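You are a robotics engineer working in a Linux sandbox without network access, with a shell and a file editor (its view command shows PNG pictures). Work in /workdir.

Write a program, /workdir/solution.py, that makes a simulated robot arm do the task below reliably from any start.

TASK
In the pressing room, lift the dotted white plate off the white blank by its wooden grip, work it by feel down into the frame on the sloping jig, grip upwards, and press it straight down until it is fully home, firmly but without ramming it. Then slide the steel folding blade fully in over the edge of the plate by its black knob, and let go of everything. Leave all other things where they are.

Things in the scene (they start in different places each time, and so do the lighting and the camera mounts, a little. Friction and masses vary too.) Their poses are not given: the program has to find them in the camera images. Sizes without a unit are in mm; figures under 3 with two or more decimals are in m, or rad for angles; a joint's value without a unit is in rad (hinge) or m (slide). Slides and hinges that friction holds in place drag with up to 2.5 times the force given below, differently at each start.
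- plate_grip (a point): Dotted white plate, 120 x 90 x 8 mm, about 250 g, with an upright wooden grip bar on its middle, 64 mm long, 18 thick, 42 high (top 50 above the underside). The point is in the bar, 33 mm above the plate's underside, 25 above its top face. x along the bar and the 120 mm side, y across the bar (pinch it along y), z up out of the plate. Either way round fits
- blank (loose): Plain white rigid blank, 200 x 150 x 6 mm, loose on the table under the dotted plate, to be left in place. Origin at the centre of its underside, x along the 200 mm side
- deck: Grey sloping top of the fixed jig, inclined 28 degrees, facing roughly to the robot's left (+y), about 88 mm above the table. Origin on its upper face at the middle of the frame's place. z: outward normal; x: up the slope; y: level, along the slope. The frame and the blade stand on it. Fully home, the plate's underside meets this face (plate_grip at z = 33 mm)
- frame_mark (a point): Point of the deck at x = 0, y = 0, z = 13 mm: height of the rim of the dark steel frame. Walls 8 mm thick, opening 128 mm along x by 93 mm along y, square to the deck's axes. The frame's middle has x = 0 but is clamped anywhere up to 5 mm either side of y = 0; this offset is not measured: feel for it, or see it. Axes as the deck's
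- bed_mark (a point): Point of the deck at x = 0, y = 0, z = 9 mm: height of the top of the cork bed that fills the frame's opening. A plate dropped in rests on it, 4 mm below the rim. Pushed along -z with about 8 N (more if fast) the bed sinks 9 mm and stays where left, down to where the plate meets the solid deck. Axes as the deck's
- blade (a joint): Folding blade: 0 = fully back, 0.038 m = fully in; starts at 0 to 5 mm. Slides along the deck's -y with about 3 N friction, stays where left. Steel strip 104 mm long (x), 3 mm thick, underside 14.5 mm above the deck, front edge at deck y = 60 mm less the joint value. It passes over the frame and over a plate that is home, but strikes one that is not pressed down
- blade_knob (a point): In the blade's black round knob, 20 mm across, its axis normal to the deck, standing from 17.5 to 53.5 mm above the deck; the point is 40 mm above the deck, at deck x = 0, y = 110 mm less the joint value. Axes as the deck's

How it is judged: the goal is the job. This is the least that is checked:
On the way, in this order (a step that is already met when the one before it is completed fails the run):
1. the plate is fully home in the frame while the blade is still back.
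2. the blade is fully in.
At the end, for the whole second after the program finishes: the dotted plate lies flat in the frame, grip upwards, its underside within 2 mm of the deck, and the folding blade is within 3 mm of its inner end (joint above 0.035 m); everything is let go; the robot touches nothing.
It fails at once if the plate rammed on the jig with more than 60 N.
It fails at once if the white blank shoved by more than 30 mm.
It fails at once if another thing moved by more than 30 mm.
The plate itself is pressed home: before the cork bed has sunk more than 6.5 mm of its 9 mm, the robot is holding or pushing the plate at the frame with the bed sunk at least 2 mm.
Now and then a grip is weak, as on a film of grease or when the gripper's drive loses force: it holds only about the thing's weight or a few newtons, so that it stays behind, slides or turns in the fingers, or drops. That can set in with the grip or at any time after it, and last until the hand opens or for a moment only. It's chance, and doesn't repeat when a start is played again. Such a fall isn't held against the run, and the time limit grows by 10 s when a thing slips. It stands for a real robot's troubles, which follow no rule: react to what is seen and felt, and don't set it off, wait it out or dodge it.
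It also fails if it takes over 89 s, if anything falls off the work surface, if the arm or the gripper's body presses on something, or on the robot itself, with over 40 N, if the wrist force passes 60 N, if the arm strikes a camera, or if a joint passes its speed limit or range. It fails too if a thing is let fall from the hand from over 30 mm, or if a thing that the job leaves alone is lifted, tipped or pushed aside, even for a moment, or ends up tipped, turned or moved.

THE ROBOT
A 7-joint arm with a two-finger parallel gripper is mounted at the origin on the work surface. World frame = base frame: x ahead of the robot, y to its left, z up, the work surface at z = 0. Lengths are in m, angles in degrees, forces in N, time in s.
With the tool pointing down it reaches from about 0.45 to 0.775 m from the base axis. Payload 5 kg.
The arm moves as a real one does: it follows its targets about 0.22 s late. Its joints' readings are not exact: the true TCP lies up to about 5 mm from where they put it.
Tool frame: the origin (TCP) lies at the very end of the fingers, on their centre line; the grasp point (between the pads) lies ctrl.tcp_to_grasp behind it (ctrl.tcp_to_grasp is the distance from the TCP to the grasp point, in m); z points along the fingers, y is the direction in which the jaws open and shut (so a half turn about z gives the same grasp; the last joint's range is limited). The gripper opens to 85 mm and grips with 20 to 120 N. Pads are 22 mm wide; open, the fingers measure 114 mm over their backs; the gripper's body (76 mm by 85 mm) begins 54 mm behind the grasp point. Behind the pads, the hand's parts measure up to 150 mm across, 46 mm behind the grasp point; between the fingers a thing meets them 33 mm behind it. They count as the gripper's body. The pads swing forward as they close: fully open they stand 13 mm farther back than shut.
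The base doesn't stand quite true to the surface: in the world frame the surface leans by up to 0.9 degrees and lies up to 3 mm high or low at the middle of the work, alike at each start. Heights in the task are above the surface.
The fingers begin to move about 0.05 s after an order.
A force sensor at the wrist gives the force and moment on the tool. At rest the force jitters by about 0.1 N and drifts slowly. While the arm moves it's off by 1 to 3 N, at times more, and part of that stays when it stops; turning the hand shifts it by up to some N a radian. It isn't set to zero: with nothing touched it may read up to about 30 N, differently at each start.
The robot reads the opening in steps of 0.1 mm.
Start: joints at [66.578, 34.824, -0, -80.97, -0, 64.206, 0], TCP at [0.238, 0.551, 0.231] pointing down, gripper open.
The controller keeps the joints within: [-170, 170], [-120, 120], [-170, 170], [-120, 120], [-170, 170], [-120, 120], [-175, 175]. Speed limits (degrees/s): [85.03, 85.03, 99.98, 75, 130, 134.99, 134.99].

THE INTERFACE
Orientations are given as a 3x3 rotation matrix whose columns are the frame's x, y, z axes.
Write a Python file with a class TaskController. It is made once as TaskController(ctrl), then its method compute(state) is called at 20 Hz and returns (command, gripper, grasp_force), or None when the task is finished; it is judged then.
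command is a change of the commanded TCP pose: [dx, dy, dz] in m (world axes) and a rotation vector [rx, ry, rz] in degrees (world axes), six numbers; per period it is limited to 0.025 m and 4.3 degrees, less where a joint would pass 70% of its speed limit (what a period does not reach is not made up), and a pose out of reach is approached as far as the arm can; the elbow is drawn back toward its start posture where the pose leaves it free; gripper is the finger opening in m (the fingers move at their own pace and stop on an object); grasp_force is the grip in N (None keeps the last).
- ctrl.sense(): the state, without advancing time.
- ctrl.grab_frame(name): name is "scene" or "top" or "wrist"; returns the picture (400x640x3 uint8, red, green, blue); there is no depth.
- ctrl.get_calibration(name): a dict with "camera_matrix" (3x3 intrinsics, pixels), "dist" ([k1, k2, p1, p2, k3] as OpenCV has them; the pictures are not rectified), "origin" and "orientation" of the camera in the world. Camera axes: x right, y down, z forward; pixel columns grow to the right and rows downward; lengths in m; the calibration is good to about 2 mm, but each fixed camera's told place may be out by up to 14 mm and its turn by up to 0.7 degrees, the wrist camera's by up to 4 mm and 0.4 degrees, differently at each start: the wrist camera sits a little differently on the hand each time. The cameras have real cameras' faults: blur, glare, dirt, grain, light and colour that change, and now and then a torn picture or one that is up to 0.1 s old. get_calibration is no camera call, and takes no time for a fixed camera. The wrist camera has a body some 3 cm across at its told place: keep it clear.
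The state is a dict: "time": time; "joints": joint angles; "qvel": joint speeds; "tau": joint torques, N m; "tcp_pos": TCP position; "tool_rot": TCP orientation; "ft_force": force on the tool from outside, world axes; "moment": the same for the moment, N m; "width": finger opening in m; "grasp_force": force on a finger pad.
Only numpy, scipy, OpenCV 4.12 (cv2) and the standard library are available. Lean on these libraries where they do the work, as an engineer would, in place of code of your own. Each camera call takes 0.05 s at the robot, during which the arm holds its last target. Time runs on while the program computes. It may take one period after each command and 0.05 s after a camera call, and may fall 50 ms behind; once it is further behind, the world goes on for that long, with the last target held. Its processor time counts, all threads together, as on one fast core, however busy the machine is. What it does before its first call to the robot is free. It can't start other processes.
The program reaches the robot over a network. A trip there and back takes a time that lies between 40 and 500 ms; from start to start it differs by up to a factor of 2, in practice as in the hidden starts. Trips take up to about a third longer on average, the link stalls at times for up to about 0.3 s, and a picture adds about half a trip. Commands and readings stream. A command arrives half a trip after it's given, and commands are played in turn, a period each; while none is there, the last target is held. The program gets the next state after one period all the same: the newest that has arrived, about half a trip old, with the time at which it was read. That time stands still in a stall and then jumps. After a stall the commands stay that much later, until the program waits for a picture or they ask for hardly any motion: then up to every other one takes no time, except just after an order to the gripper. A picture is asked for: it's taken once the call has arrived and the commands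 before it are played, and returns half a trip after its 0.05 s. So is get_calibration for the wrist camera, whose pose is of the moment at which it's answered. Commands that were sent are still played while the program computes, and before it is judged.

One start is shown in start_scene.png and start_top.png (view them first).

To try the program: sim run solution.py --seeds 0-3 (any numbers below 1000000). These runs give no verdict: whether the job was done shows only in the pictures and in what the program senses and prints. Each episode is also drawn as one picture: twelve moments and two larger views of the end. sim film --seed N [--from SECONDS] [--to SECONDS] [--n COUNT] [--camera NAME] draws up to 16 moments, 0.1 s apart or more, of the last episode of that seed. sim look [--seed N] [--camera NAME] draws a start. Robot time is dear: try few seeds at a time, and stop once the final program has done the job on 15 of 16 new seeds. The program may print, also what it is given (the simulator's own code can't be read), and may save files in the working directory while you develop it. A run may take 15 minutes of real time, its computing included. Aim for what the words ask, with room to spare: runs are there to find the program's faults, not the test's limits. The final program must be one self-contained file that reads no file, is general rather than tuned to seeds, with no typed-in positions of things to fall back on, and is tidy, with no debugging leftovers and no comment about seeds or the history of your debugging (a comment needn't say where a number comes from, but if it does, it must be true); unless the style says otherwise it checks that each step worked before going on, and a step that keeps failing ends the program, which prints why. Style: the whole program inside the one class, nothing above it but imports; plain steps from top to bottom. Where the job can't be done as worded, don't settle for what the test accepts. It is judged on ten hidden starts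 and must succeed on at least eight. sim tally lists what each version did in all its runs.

View /workdir/start_scene.png

View /workdir/start_top.png

```bash
cd /workdir; ls -la; sim --help; sim run --help; sim look --help; sim film --help; nproc; python3 -V
```

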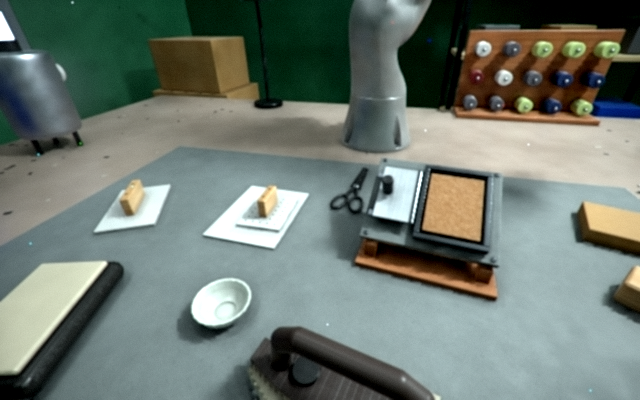

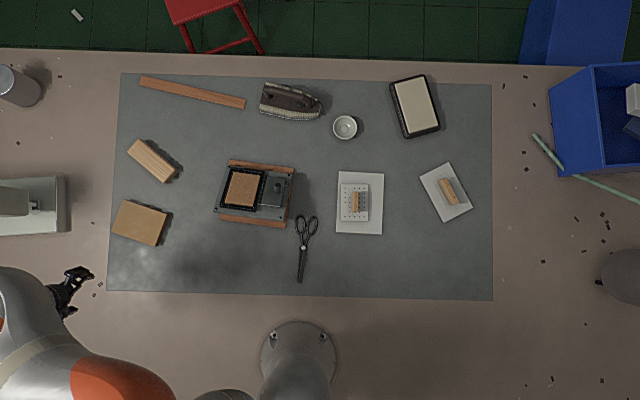

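```text
total 736
drwxr-xr-x  3 agent agent   4096 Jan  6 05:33 .
drwxr-xr-x 23 root  root    4096 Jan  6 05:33 ..
drwxr-xr-x  2 agent agent   4096 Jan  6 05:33 pics
-rw-r--r--  1 agent agent 370662 Jan  1  1970 start_scene.png
-rw-r--r--  1 agent agent 367473 Jan  1  1970 start_top.png
usage: sim [-h] {run,look,film,tally} ...

positional arguments:
  {run,look,film,tally}

options:
  -h, --help            show this help message and exit
usage: sim run [-h] [--seeds SEEDS] [--film] program

positional arguments:
  program

options:
  -h, --help     show this help message and exit
  --seeds SEEDS
  --film
usage: sim look [-h] [--seed SEED] [--camera CAMERA]

options:
  -h, --help       show this help message and exit
  --seed SEED
  --camera CAMERA
usage: sim film [-h] [--seed SEED] [--from START] [--to STOP] [--n N]
                [--camera CAMERA]

options:
  -h, --help       show this help message and exit
  --seed SEED
  --from START
  --to STOP
  --n N
  --camera CAMERA
4
Python 3.13.15
```

```bash
cd /workdir; for s in 1 2 3 4 5 6; do sim look --seed $s --camera top; done; sim look --seed 1 --camera wrist; sim look --seed 1;  ls pics; sim tally
```

```text
picture: /workdir/pics/look_1.png
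picture: /workdir/pics/look_2.png
picture: /workdir/pics/look_3.png
picture: /workdir/pics/look_4.png
picture: /workdir/pics/look_5.png
picture: /workdir/pics/look_6.png
picture: /workdir/pics/look_7.png
picture: /workdir/pics/look_8.png
look_1.png
look_2.png
look_3.png
look_4.png
look_5.png
look_6.png
look_7.png
look_8.png
no runs yet
```

```bash
cd /workdir; python3 -c "
import cv2,numpy as np
im=[cv2.imread(f'pics/look_{i}.png') for i in range(1,9)]
print([i.shape for i in im])
im=[cv2.resize(i,(640,400)) for i in im]
cv2.imwrite('m.png',np.vstack([np.hstack(im[i:i+2]) for i in range(0,8,2)]))"
```

View /workdir/m.png

```text
[(400, 640, 3), (400, 640, 3), (400, 640, 3), (400, 640, 3), (400, 640, 3), (400, 640, 3), (400, 640, 3), (400, 640, 3)]
```

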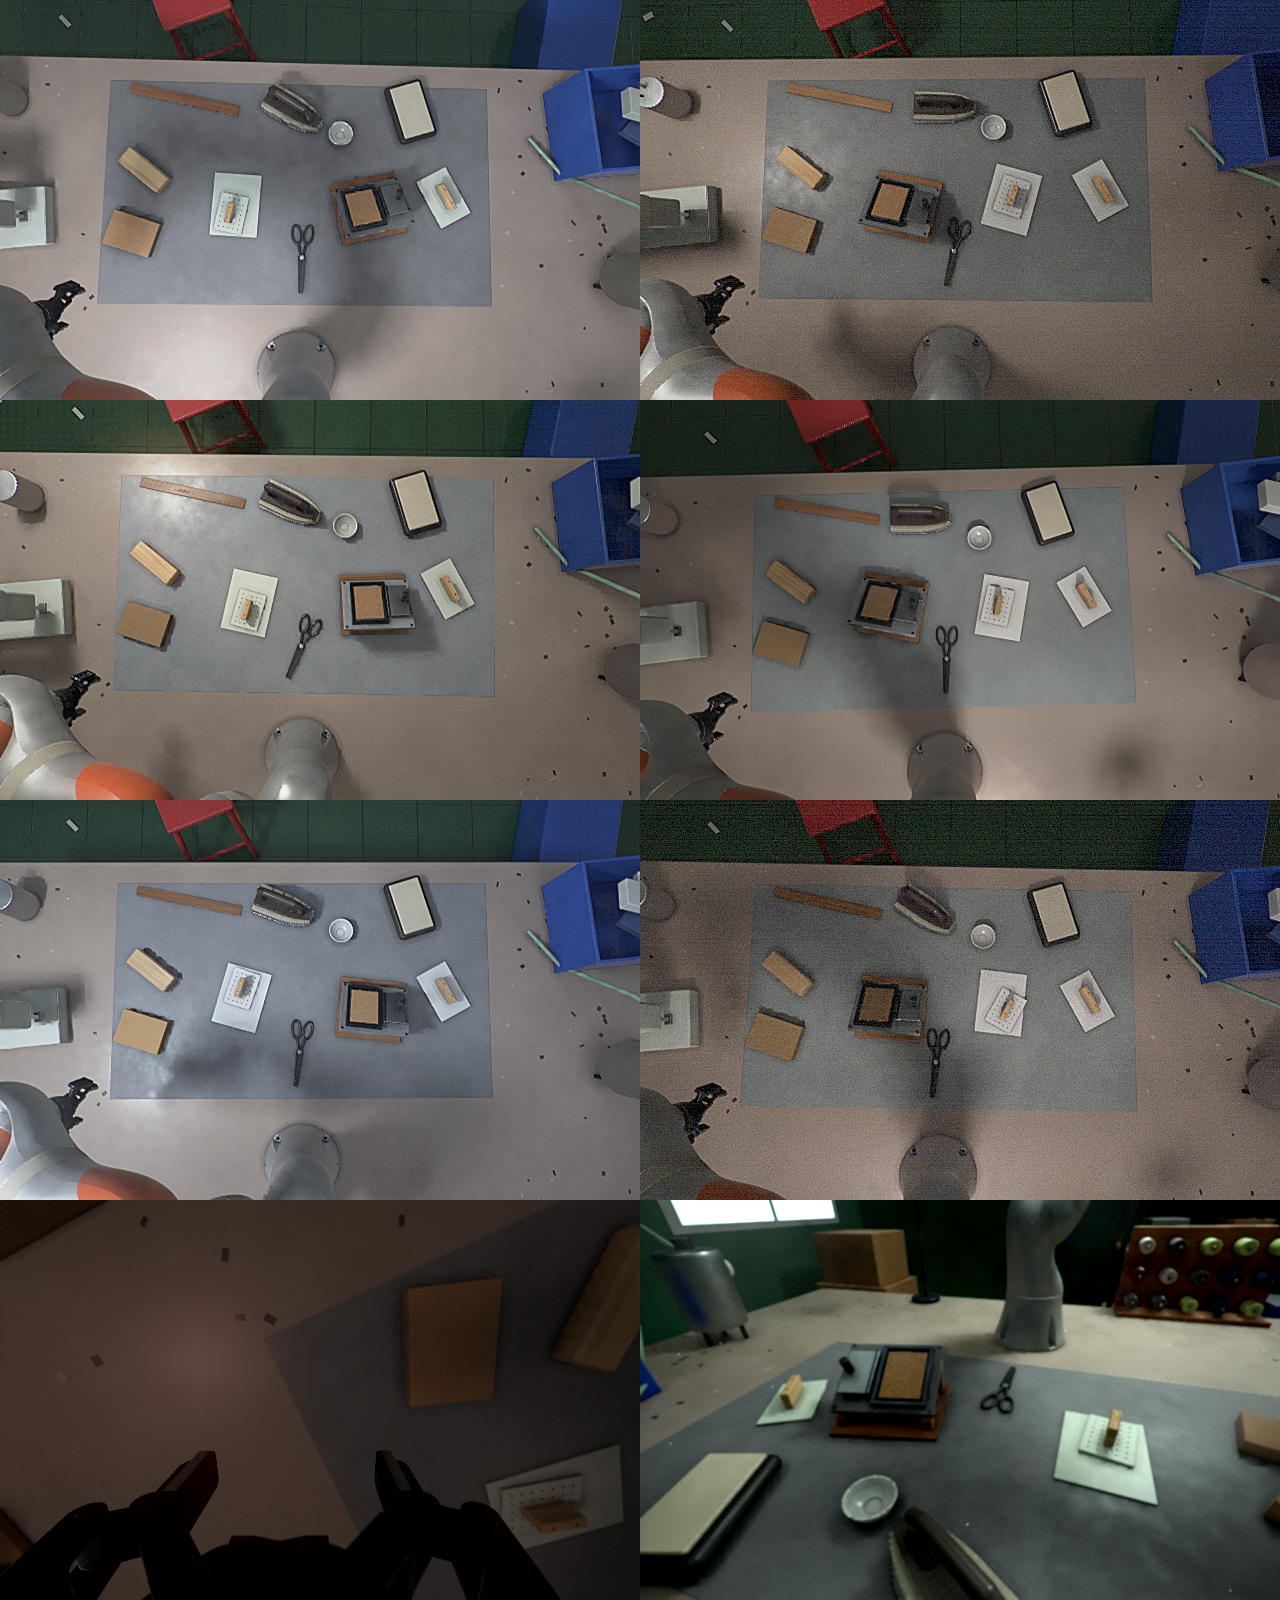

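```bash
cd /workdir; mkdir -p d; cat > probe.py <<'E'
import numpy as np, cv2, pickle, time
class TaskController:
    def __init__(s, ctrl):
        s.c=ctrl; s.g=s.run()
    def compute(s,state):
        s.s=state
        return next(s.g,None)
    def run(s):
        np.set_printoptions(precision=4,suppress=True)
        c=s.c
        print(c.tcp_to_grasp, s.s, [a for a in dir(c) if a[0]!='_'])
        out={}
        for n in ('top','scene','wrist'):
            t=c.sense()['time']; im=c.grab_frame(n); t1=c.sense()['time']; k=c.get_calibration(n); print(n,t,t1,c.sense()['time'],k)
            out[n]=(im,k)
        pickle.dump(out,open('d/p0.pkl','wb'))
        for i in range(30):
            yield [0,0,0.005 if i<10 else 0,0,0,0],0.085 if i<10 else 0,None
            print(s.s['time'],s.s['tcp_pos'],s.s['ft_force'],s.s['width'],s.s['grasp_force'])
E
sim run probe.py --seeds 0
```

```text
seed 0: ran (3.42 s)
  peaks (forces smoothed over 0.04 s; joint_speed as a share of its limit): {'wrist_N': 0.88, 'joint_speed': 0.09}
  printed:
    0.0187 {'time': 0.0, 'joints': array([ 66.5774,  34.8242,   0.0006, -80.9703,  -0.    ,  64.2047,
             0.0006]), 'qvel': array([-0.1313, -0.0618, -0.105 , -0.0043,  0.0702,  0.2494,  0.0092]), 'tau': array([  0.0946, -58.2052,  -0.4532,  23.8646,  -0.6442,  -0.0019,
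             0.0377]), 'tcp_pos': array([0.2385, 0.5506, 0.2313]), 'tool_rot': array([[ 0.3975,  0.9176,  0.    ],
           [ 0.9176, -0.3975,  0.    ],
           [ 0.    , -0.    , -1.    ]]), 'ft_force': array([  6.886 ,  13.5053, -22.6387]), 'moment': array([ 0.3148, -0.4015, -0.1455]), 'grasp_force': 0.0, 'width': 0.08536500000000001} ['Unreachable', 'get_calibration', 'grab_frame', 'sense', 'tcp_to_grasp']
    top 0.0 0.1333 0.1333 {'camera_matrix': array([[381.4611,   0.    , 319.5   ],
           [  0.    , 381.4611, 199.5   ],
           [  0.    ,   0.    ,   1.    ]]), 'dist': array([-0.,  0.,  0.,  0.,  0.]), 'origin': array([ 0.4326, -0.0571,  1.2546]), 'orientation': array([[ 0.0054, -0.9967,  0.0811],
           [-1.    , -0.0049,  0.0063],
           [-0.0059, -0.0811, -0.9967]])}
    scene 0.1333 0.3 0.3 {'camera_matrix': array([[293.1111,   0.    , 323.3667],
           [  0.    , 293.1111, 195.9222],
           [  0.    ,   0.    ,   1.    ]]), 'dist': array([0., 0., 0., 0., 0.]), 'origin': array([0.987 , 0.0663, 0.3871]), 'orientation': array([[-0.2635,  0.4859, -0.8333],
           [ 0.9645,  0.1477, -0.2189],
           [ 0.0167, -0.8614, -0.5076]])}
    wrist 0.3 0.4667 0.5417 {'camera_matrix': array([[268.5133,   0.    , 319.5   ],
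           [  0.    , 268.5133, 199.5   ],
           [  0.    ,   0.    ,   1.    ]]), 'dist': array([0., 0., 0., 0., 0.]), 'origin': array([0.2771, 0.6158, 0.3748]), 'orientation': array([[ 0.9173, -0.3806, -0.1174],
           [-0.3983, -0.8767, -0.2699],
           [-0.0002,  0.2943, -0.9557]])}
    0.5917 [0.2385 0.5506 0.2313] [  6.796   13.6152 -22.6778] 0.08536500000000001 0.0
    0.6417 [0.2385 0.5505 0.2313] [  6.8166  13.5454 -22.515 ] 0.08536500000000001 0.0
    0.6917 [0.2385 0.5505 0.2314] [  6.6857  13.58   -23.2759] 0.08505 0.0
    0.7417 [0.2385 0.5505 0.2321] [  6.374   13.4017 -23.7867] 0.08505 0.0
    0.7833 [0.2385 0.5505 0.2336] [  6.267   13.6159 -23.5209] 0.08505 0.0
    0.8417 [0.2385 0.5505 0.2369] [  6.7617  13.2442 -23.2978] 0.08505 0.0
    0.8833 [0.2385 0.5505 0.2399] [  6.3938  13.2233 -23.5016] 0.08505 0.0
    0.9417 [0.2385 0.5506 0.2446] [  6.5136  12.9247 -23.516 ] 0.08505 0.0
    0.9917 [0.2385 0.5506 0.249 ] [  6.7835  13.8408 -23.2424] 0.08505 0.0
    1.0417 [0.2385 0.5506 0.2536] [  7.0574  13.9476 -22.5266] 0.08505 0.0
    1.0917 [0.2385 0.5506 0.2584] [  6.7033  13.6237 -22.8004] 0.08505 0.0
    1.1417 [0.2385 0.5507 0.2632] [  7.0013  14.0018 -22.7301] 0.08505 0.0
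    1.1833 [0.2385 0.5507 0.2673] [  7.11    13.3035 -22.3924] 0.08358 0.0
    1.2417 [0.2386 0.5507 0.2722] [  6.4707  13.9541 -21.8948] 0.076125 0.0
    1.2917 [0.2386 0.5507 0.2753] [  6.3708  13.3163 -21.9738] 0.0693 0.0
    1.3417 [0.2386 0.5507 0.2774] [  6.6444  13.7792 -22.7492] 0.062265 0.0
    1.3917 [0.2385 0.5507 0.2788] [  6.7431  13.8571 -22.5747] 0.054915000000000005 0.0
    1.4333 [0.2385 0.5506 0.2796] [  6.9545  13.3534 -22.6051] 0.048615000000000005 0.0
    1.4917 [0.2385 0.5506 0.2803] [  6.9296  13.6914 -22.6617] 0.039585 0.0
    1.5417 [0.2385 0.5506 0.2807] [  6.8432  13.7395 -22.7199] 0.03171 0.0
    1.5917 [0.2385 0.5506 0.2809] [  6.8154  13.6833 -22.6712] 0.02373 0.0
    1.6417 [0.2385 0.5506 0.2811] [  6.9864  13.5447 -22.6135] 0.01575 0.0
    1.6917 [0.2385 0.5506 0.2812] [  6.9015  13.6075 -22.9509] 0.007980000000000001 0.0
    1.7333 [0.2385 0.5506 0.2812] [  6.8897  13.6665 -22.86  ] 0.00168 0.0
    1.7917 [0.2385 0.5506 0.2813] [  6.8461  13.7482 -22.8991] 0.0 0.0
    1.8417 [0.2385 0.5506 0.2813] [  6.8666  13.6301 -22.8829] 0.0 0.0
    1.8917 [0.2385 0.5506 0.2813] [  7.0038  13.6669 -22.7905] 0.0 0.0
    1.9417 [0.2385 0.5505 0.2813] [  6.9838  13.6753 -22.8906] 0.0 0.0
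    1.9917 [0.2385 0.5506 0.2813] [  6.9201  13.7287 -22.8419] 0.0 0.0
    2.0417 [0.2385 0.5506 0.2813] [  6.8936  13.5969 -22.8916] 0.0 0.0
seed 0 drawn, picture: /workdir/pics/film_1_0.png
1 run
```

```bash
cd /workdir; for s in $(seq 7 30); do sim look --seed $s --camera top >/dev/null; done; python3 -c "
import cv2,numpy as np
im=[cv2.imread(f'pics/look_{i}.png')[140:280,170:500] for i in list(range(1,7))+list(range(9,33))]
cv2.imwrite('m.png',cv2.resize(np.vstack([np.hstack(im[i:i+4]) for i in range(0,28,4)]),None,fx=1.5,fy=1.5,interpolation=cv2.INTER_CUBIC))"
```

View /workdir/m.png

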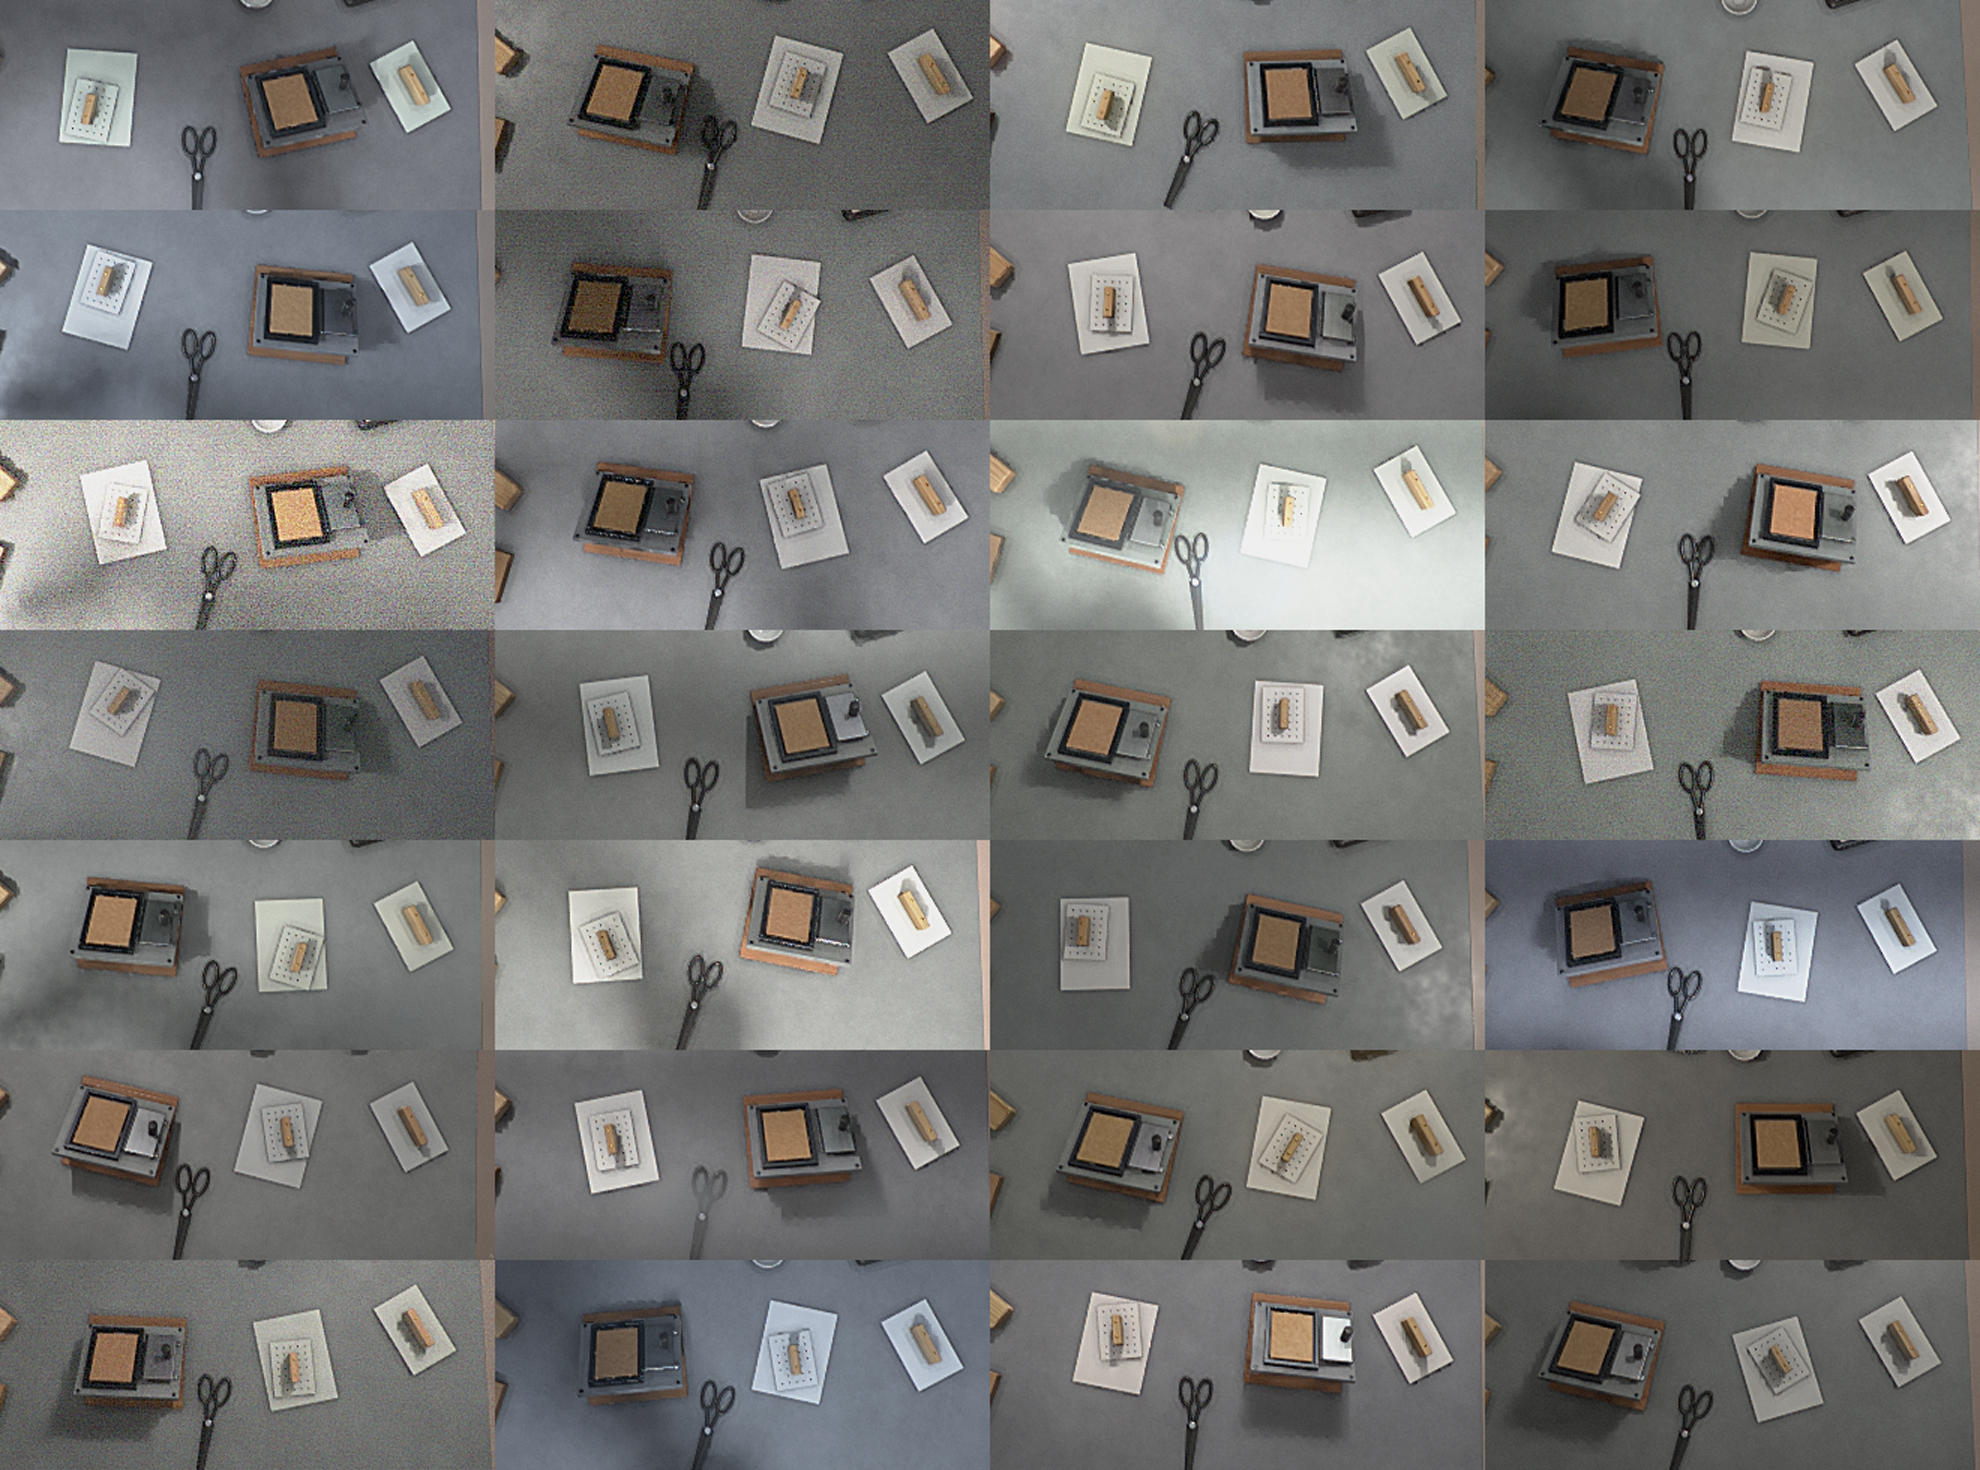

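```bash
cd /workdir; cat > probe.py <<'E'
import numpy as np, cv2, pickle, time
from scipy.spatial.transform import Rotation as Rot
class TaskController:
    def __init__(s, ctrl):
        s.c=ctrl; s.g=s.run()
    def compute(s,state):
        s.s=state
        return next(s.g,None)
    def go(s,p,R):
        dp=p-s.p; dr=Rot.from_matrix(R@s.R.T).as_rotvec(degrees=True)
        n=int(max(np.linalg.norm(dp)/0.25,np.linalg.norm(dr)/35,0.4)*30)
        u=np.linspace(0,1,n+1);u=u*u*(3-2*u)
        for d in np.diff(u): yield np.r_[dp*d,dr*d],0.085,None
        s.p,s.R=p,R
        for i in range(16): yield np.zeros(6),0.085,None
        print(s.s['time'],s.s['tcp_pos']-p,Rot.from_matrix(R@s.s['tool_rot'].T).as_rotvec(degrees=True),s.s['joints'],s.s['ft_force'])
    def pic(s,n):
        im=s.c.grab_frame(n);k=s.c.get_calibration(n);s.out.append((n,im,k,s.c.sense()));return im,k
    def run(s):
        np.set_printoptions(precision=4,suppress=True)
        s.p=s.s['tcp_pos'];s.R=s.s['tool_rot'];s.out=[]
        im,k=s.pic('top');s.pic('scene')
        g=cv2.GaussianBlur(im.astype(np.float32).mean(2),(0,0),10)
        left=g[200,240]>g[200,370]
        def w(u,v,z):
            r=k['orientation']@np.linalg.solve(k['camera_matrix'],[u,v,1]);return k['origin']+r*(z-k['origin'][2])/r[2]
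        P=w(236,205,0.014) if left else w(360,202,0.014)
        J=w(364,207,0.097) if left else w(245,192,0.097)
        print(P,J)
        D=np.diag([1.,-1,-1]); T=Rot.from_euler('y',28,degrees=True).as_matrix()
        yield from s.go(np.r_[J[0]-0.01,J[1],0.24],D); s.pic('wrist')
        for h in (0.12,0.075):
            yield from s.go(J+T@[0,0,h],T@D); s.pic('wrist')
        yield from s.go(J+T@[-0.03,-0.04,0.08],T@D); s.pic('wrist')
        yield from s.go(np.r_[P[:2],0.2],D); s.pic('wrist')
        for h in (0.12,0.08):
            yield from s.go(np.r_[P[:2],h],D); s.pic('wrist')
        pickle.dump(s.out,open('d/q%d.pkl'%(time.time()*10%1e6),'wb'))
E
sim run probe.py --seeds 0-1; python3 -c "
import pickle,glob,cv2,numpy as np
for j,f in enumerate(sorted(glob.glob('d/q*'))):
    o=pickle.load(open(f,'rb'));im=[x[1][...,::-1] for x in o[1:]]
    cv2.imwrite(f'm{j}.png',np.vstack([np.hstack(im[i:i+2]) for i in range(0,8,2)]))"
```

View /workdir/m0.png

View /workdir/m1.png

```text
seed 0: ran (17.34 s)
  peaks (forces smoothed over 0.04 s; joint_speed as a share of its limit): {'wrist_N': 1.26, 'joint_speed': 0.69}
  printed:
    [ 0.5261 -0.1813  0.014 ] [0.5487 0.1778 0.097 ]
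    3.95 [-0.  0. -0.] [ 0.0006 -0.0036 -0.0021] [ 25.9142  30.6475 -10.8938 -87.0018   6.2106  62.9461  13.6767] [ 11.6183   9.0703 -22.7859]
    6.1917 [-0.0025  0.0001  0.0015] [0.0074 1.0947 0.0015] [ 14.3909  61.5311  -2.4114 -41.3263   8.0653 103.4368  12.7935] [ 10.7467   8.9533 -25.4053]
    7.8417 [-0.0025  0.0001  0.0015] [0.0072 1.0904 0.0025] [ 13.8218  59.9359   0.2695 -50.356    6.0847  95.8881  13.2313] [ 11.0487   8.9466 -25.2051]
    9.45 [-0.0025  0.0001  0.0014] [0.0075 1.0909 0.0029] [ 10.7452  53.7969   1.051  -59.4644   4.3592  93.1576  10.788 ] [ 10.8682   8.9696 -25.2738]
    12.4833 [-0.0025  0.0001  0.0015] [0.0055 1.089  0.0048] [-17.8492  30.7598  -1.9697 -92.6475   1.6559  55.5903 -20.4518] [ 11.759    9.1071 -22.449 ]
    14.1167 [-0.0025  0.0001  0.0015] [0.0054 1.0914 0.0057] [-18.5706  37.5092  -0.9858 -95.4041   1.3284  46.0667 -20.2547] [ 11.8078   8.8767 -22.3371]
    15.7583 [-0.0025  0.0001  0.0015] [0.0053 1.0916 0.0042] [-18.9515  41.396   -0.4609 -95.9644   0.9944  41.6127 -20.0279] [ 11.8935   8.8896 -22.359 ]
seed 1: ran (20.22 s)
  peaks (forces smoothed over 0.04 s; joint_speed as a share of its limit): {'wrist_N': 1.27, 'joint_speed': 0.64}
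  printed:
    [0.5039 0.2151 0.014 ] [ 0.4983 -0.1825  0.097 ]
    5.75 [-0.  0. -0.] [-0.0006 -0.0018 -0.0005] [ -8.2855  25.5115 -16.0733 -95.547    7.9095  60.0578 -26.8291] [ -2.4135 -12.6923  -5.8007]
    8.05 [-0.  0.  0.] [-0.      0.0065 -0.0005] [-10.7129  54.8791  -8.7725 -55.2172  -0.9555  97.0752 -17.3919] [ -0.6986 -12.8169  -5.1173]
    9.75 [ 0. -0.  0.] [0.0014 0.0002 0.0001] [-11.9299  54.281   -6.3549 -62.3608  -2.6828  90.4331 -16.2629] [ -0.5978 -12.8849  -4.969 ]
    11.4417 [ 0.  0. -0.] [0.0001 0.001  0.0008] [-15.7434  51.4632  -5.9926 -64.8235  -4.8164  90.2339 -19.473 ] [ -0.5575 -12.9984  -5.2682]
    15.15 [ 0. -0.  0.] [-0.0003 -0.      0.0003] [ 21.8184  30.7702   1.771  -92.8661  -1.0876  56.3803  23.9427] [ -2.3954 -13.0949  -5.8456]
    16.8583 [-0.      0.      0.0001] [ 0.0008 -0.0002 -0.0001] [ 22.407   37.5582   0.9704 -95.585   -0.8116  46.8641  23.7312] [ -2.405  -12.9095  -5.7667]
    18.5667 [0. 0. 0.] [-0.0003 -0.      0.0002] [ 22.7117  41.4628   0.5512 -96.126   -0.5407  42.4138  23.5241] [ -2.421  -13.0215  -5.5489]
seed 0 drawn, picture: /workdir/pics/film_3_0.png
seed 1 drawn, picture: /workdir/pics/film_3_1.png
2 run
```

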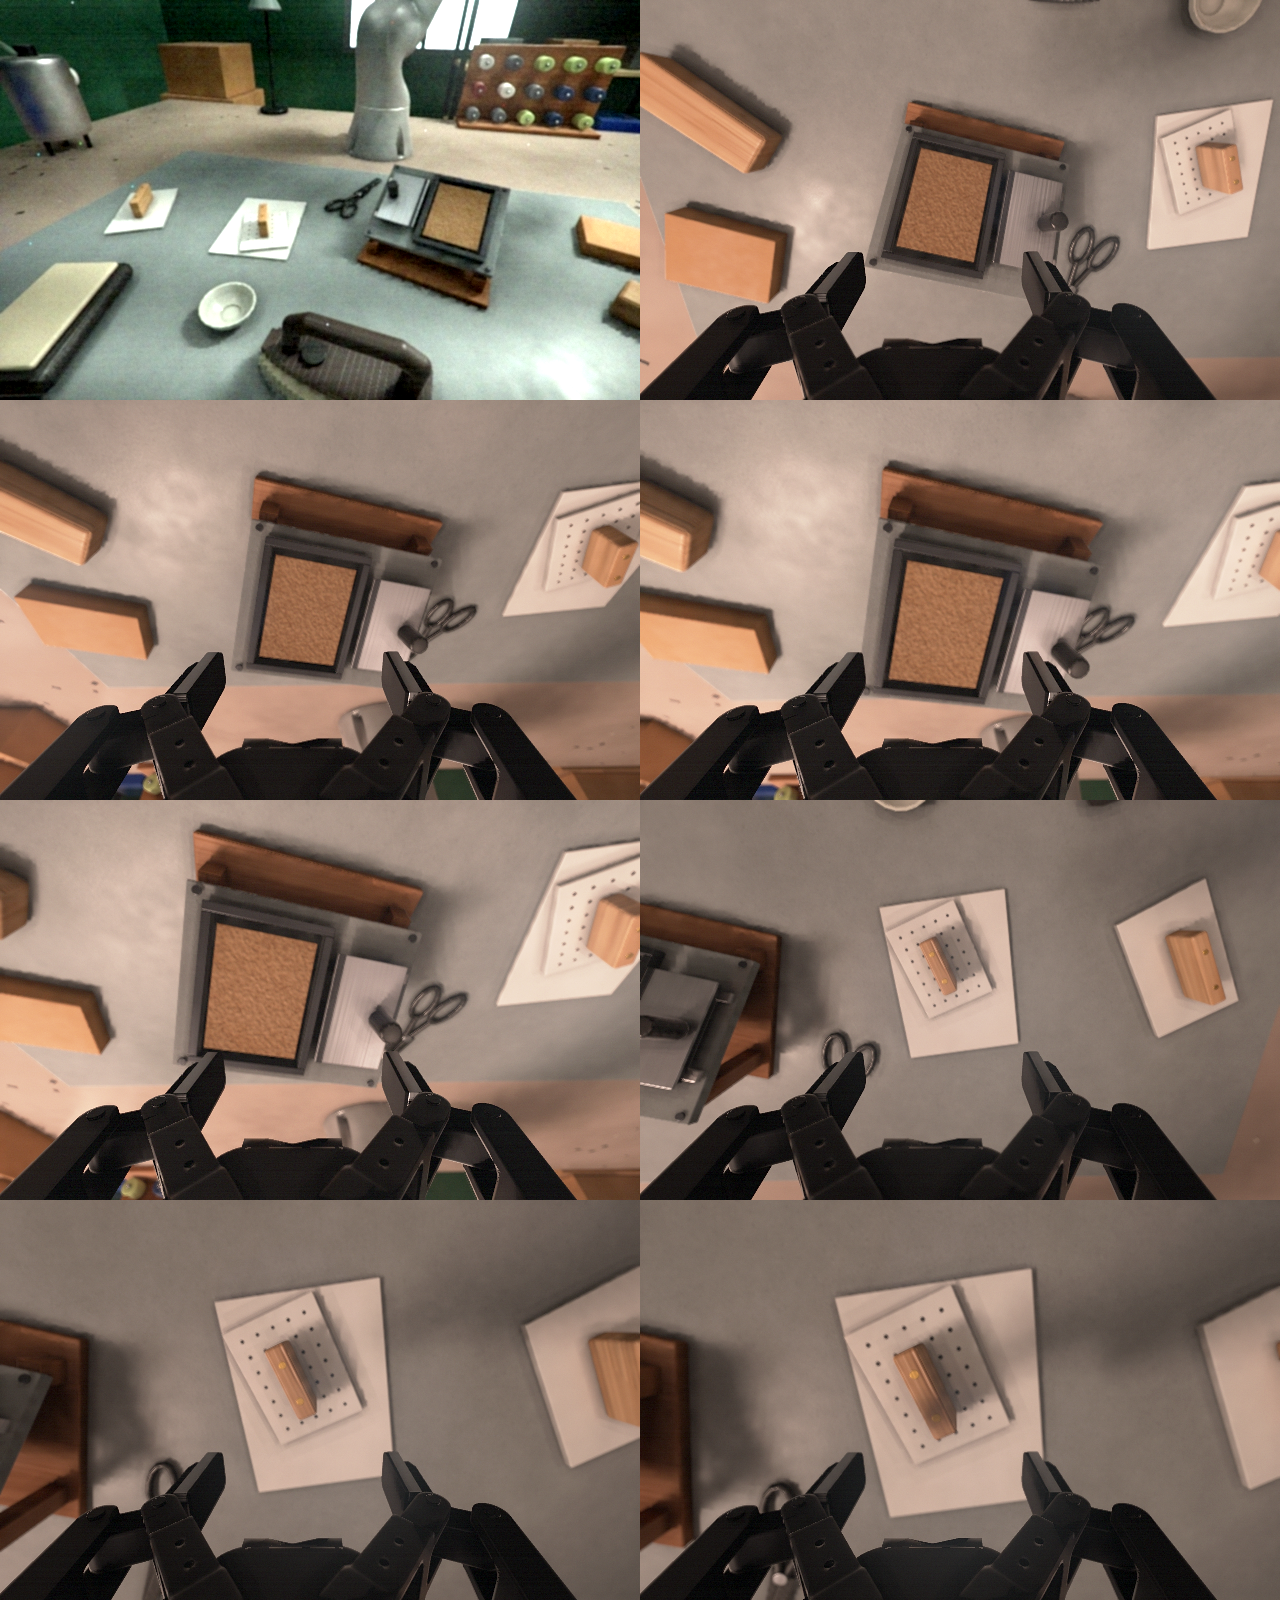

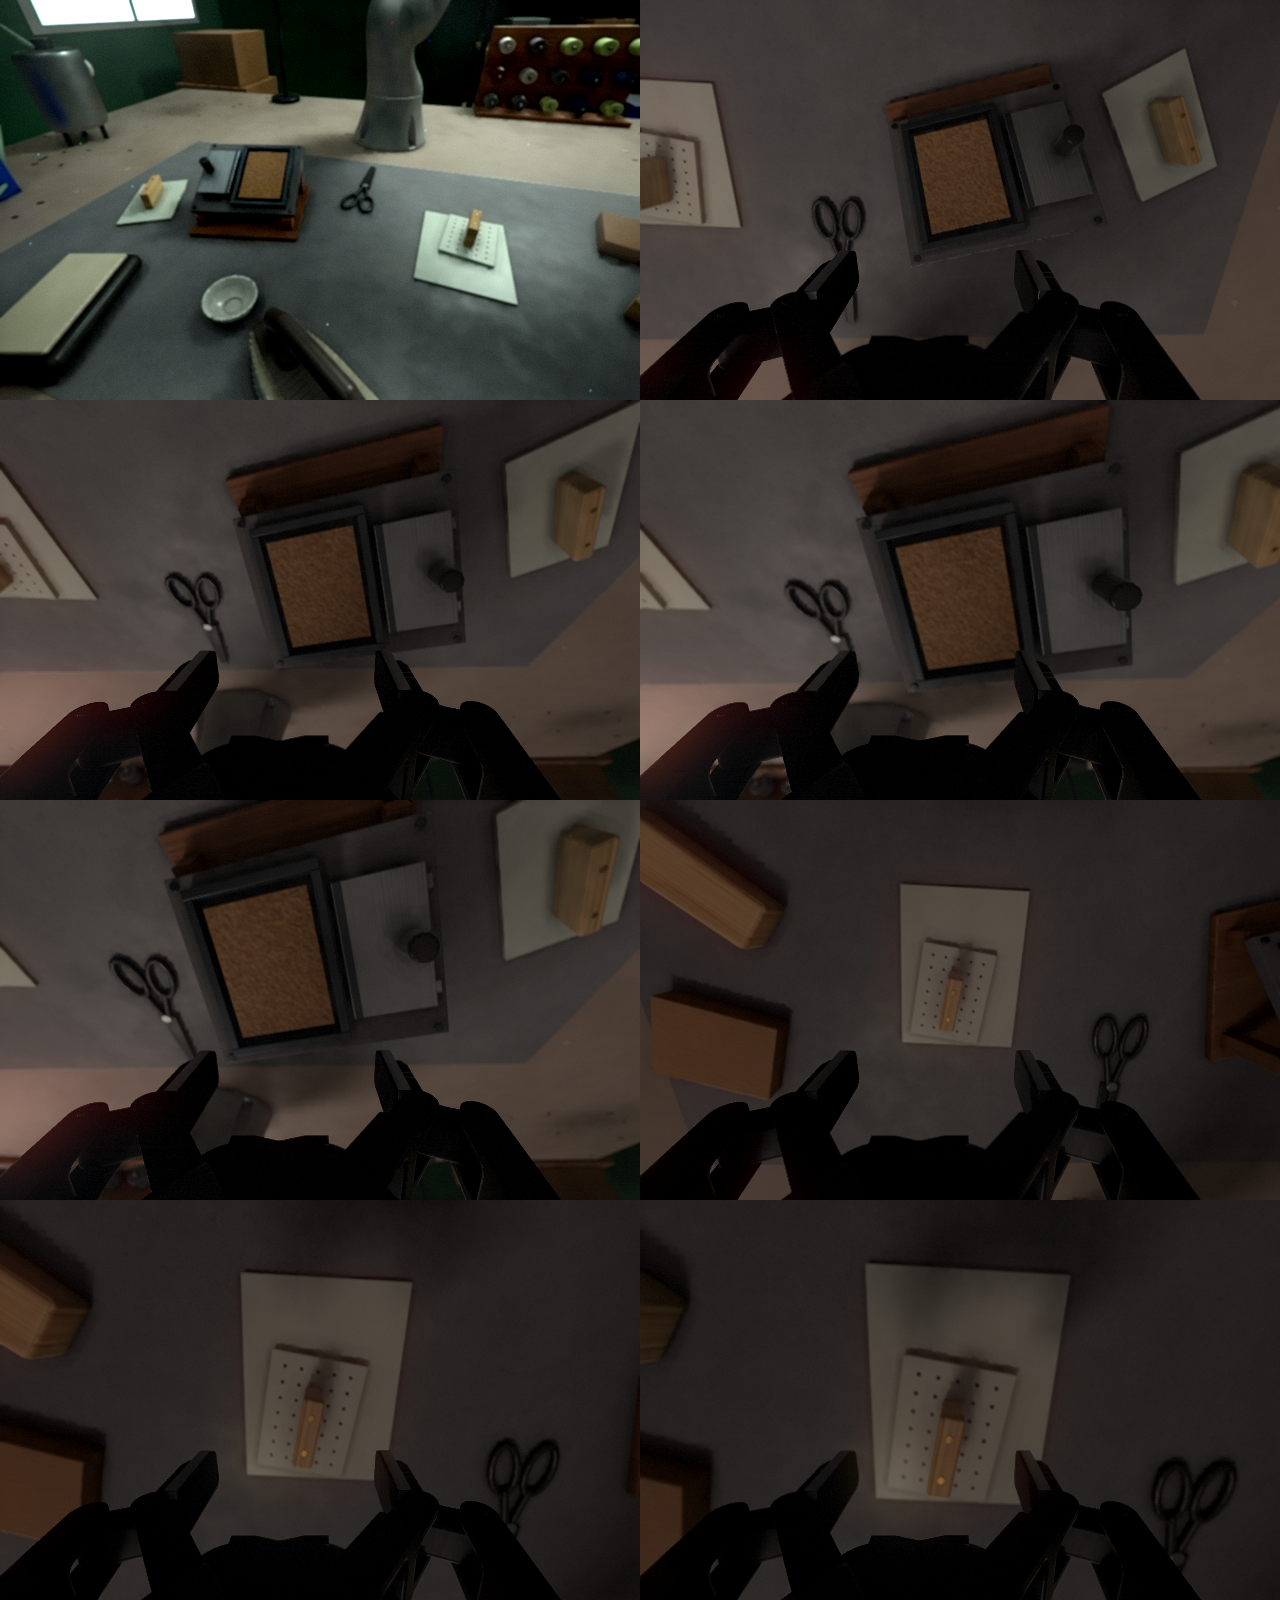

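```bash
cd /workdir; cat > meas.py <<'E'
import pickle,glob,cv2,numpy as np
from scipy.optimize import least_squares
from scipy.ndimage import map_coordinates
from scipy.spatial.transform import Rotation as Rot
np.set_printoptions(precision=4,suppress=True)
def proj(k,P):
    q=(P-k['origin'])@k['orientation'];return (q/q[:,2:])@k['camera_matrix'].T[:,:2]
def rect(im,k,p,R,hx,hy,res):
    X,Y=np.meshgrid(np.arange(-hx,hx+1e-9,res),np.arange(-hy,hy+1e-9,res),indexing='ij')
    uv=proj(k,p+np.c_[X.ravel(),Y.ravel(),0*X.ravel()]@R.T).reshape(*X.shape,2).astype('f4')
    o=cv2.remap(im,uv,None,cv2.INTER_CUBIC).astype('f4');return np.clip(o/np.percentile(o,99)*255,0,255).astype('u1')[...,::-1]
rows=[]
for f in sorted(glob.glob('d/q*')):
    o=pickle.load(open(f,'rb'))
    obs=[]
    for n,im,k,s in o[2:6]:
        print(s['tool_rot'].T@(k['origin']-s['tcp_pos']),Rot.from_matrix(s['tool_rot'].T@k['orientation']).as_euler('xyz',degrees=True),k['camera_matrix'][0],k['dist'])
        a=cv2.GaussianBlur(im.astype('f4'),(0,0),1);w=a[...,0]-a[...,2]
        t=np.median(w[170:200,300:325])*0.55
        nn,l=cv2.connectedComponents((w>t).astype('u1'));m=(l==l[185,310]).astype('u1')
        c=max(cv2.findContours(m,0,1)[0],key=len)[:,0].astype('f4')
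        q=cv2.approxPolyN(c,4)[0].reshape(-1,2) if 0 else cv2.approxPolyDP(c,8,True)[:,0]
        q=q[np.argsort(np.arctan2(*(q-q.mean(0)).T[::-1]))]
        L=[]
        for i in range(4):
            a0,b=q[i],q[(i+1)%4];d=(b-a0)/np.linalg.norm(b-a0);tt=(c-a0)@d;nr=np.array([d[1],-d[0]]);e=(c-a0)@nr
            pts=c[(abs(e)<4)&(tt>6)&(tt<np.linalg.norm(b-a0)-6)]+0.5*nr
            v=cv2.fitLine(pts.astype('f4'),2,0,.01,.01).ravel();L.append(np.cross([v[2],v[3],1],[v[2]+v[0],v[3]+v[1],1]))
        q=np.array([np.cross(L[i-1],L[i]) for i in range(4)]);obs.append((k,q[:,:2]/q[:,2:]))
    S=np.array([[-1,-1,0],[-1,1,0],[1,1,0],[1,-1,0]])
    def pose(x):return x[:3],Rot.from_euler('ZYX',x[3:6]).as_matrix()
    def res(x):
        p,R=pose(x);return np.concatenate([(proj(k,p+(S*[x[6]/2,x[7]/2,0])@R.T)-q).ravel() for k,q in obs])
    r=least_squares(res,[0.52,0,0.1,np.pi,-0.49,0,0.11,0.08]);print(r.x[:3],np.degrees(r.x[3:6]),r.x[6:],np.std(r.fun))
    p,R=pose(r.x)
    row=[rect(o[5][1],o[5][2],p+R[:,1]*0.03,R,0.1,0.12,0.0004),rect(o[5][1],o[5][2],p+R[:,1]*0.03+R[:,2]*0.004,R,0.1,0.12,0.0004)]
    pp=np.r_[o[8][3]['tcp_pos'][:2],0.014]
    row.append(rect(o[7][1],o[7][2],pp,np.eye(3),0.1,0.12,0.0004))
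    rows.append(np.hstack(row))
cv2.imwrite('m.png',np.vstack(rows))
E
python3 meas.py
```

View /workdir/m.png

```text
[ 0.0752  0.0094 -0.1435] [-17.1175  -0.0143  90.0501] [268.5133   0.     319.5   ] [0. 0. 0. 0. 0.]
[ 0.0752  0.0095 -0.1435] [-17.118   -0.0143  90.0502] [268.5133   0.     319.5   ] [0. 0. 0. 0. 0.]
[ 0.0752  0.0095 -0.1435] [-17.1172  -0.0142  90.0501] [268.5133   0.     319.5   ] [0. 0. 0. 0. 0.]
[ 0.0752  0.0095 -0.1435] [-17.1179  -0.0141  90.0497] [268.5133   0.     319.5   ] [0. 0. 0. 0. 0.]
Traceback (most recent call last):
  File "/workdir/meas.py", line 28, in <module>
    v=cv2.fitLine(pts.astype('f4'),2,0,.01,.01).ravel();L.append(np.cross([v[2],v[3],1],[v[2]+v[0],v[3]+v[1],1]))
      ~~~~~~~~~~~^^^^^^^^^^^^^^^^^^^^^^^^^^^^^^
cv2.error: OpenCV(4.12.0) /io/opencv/modules/imgproc/src/linefit.cpp:50: error: (-215:Assertion failed) count > 0 in function 'fitLine2D_wods'
```

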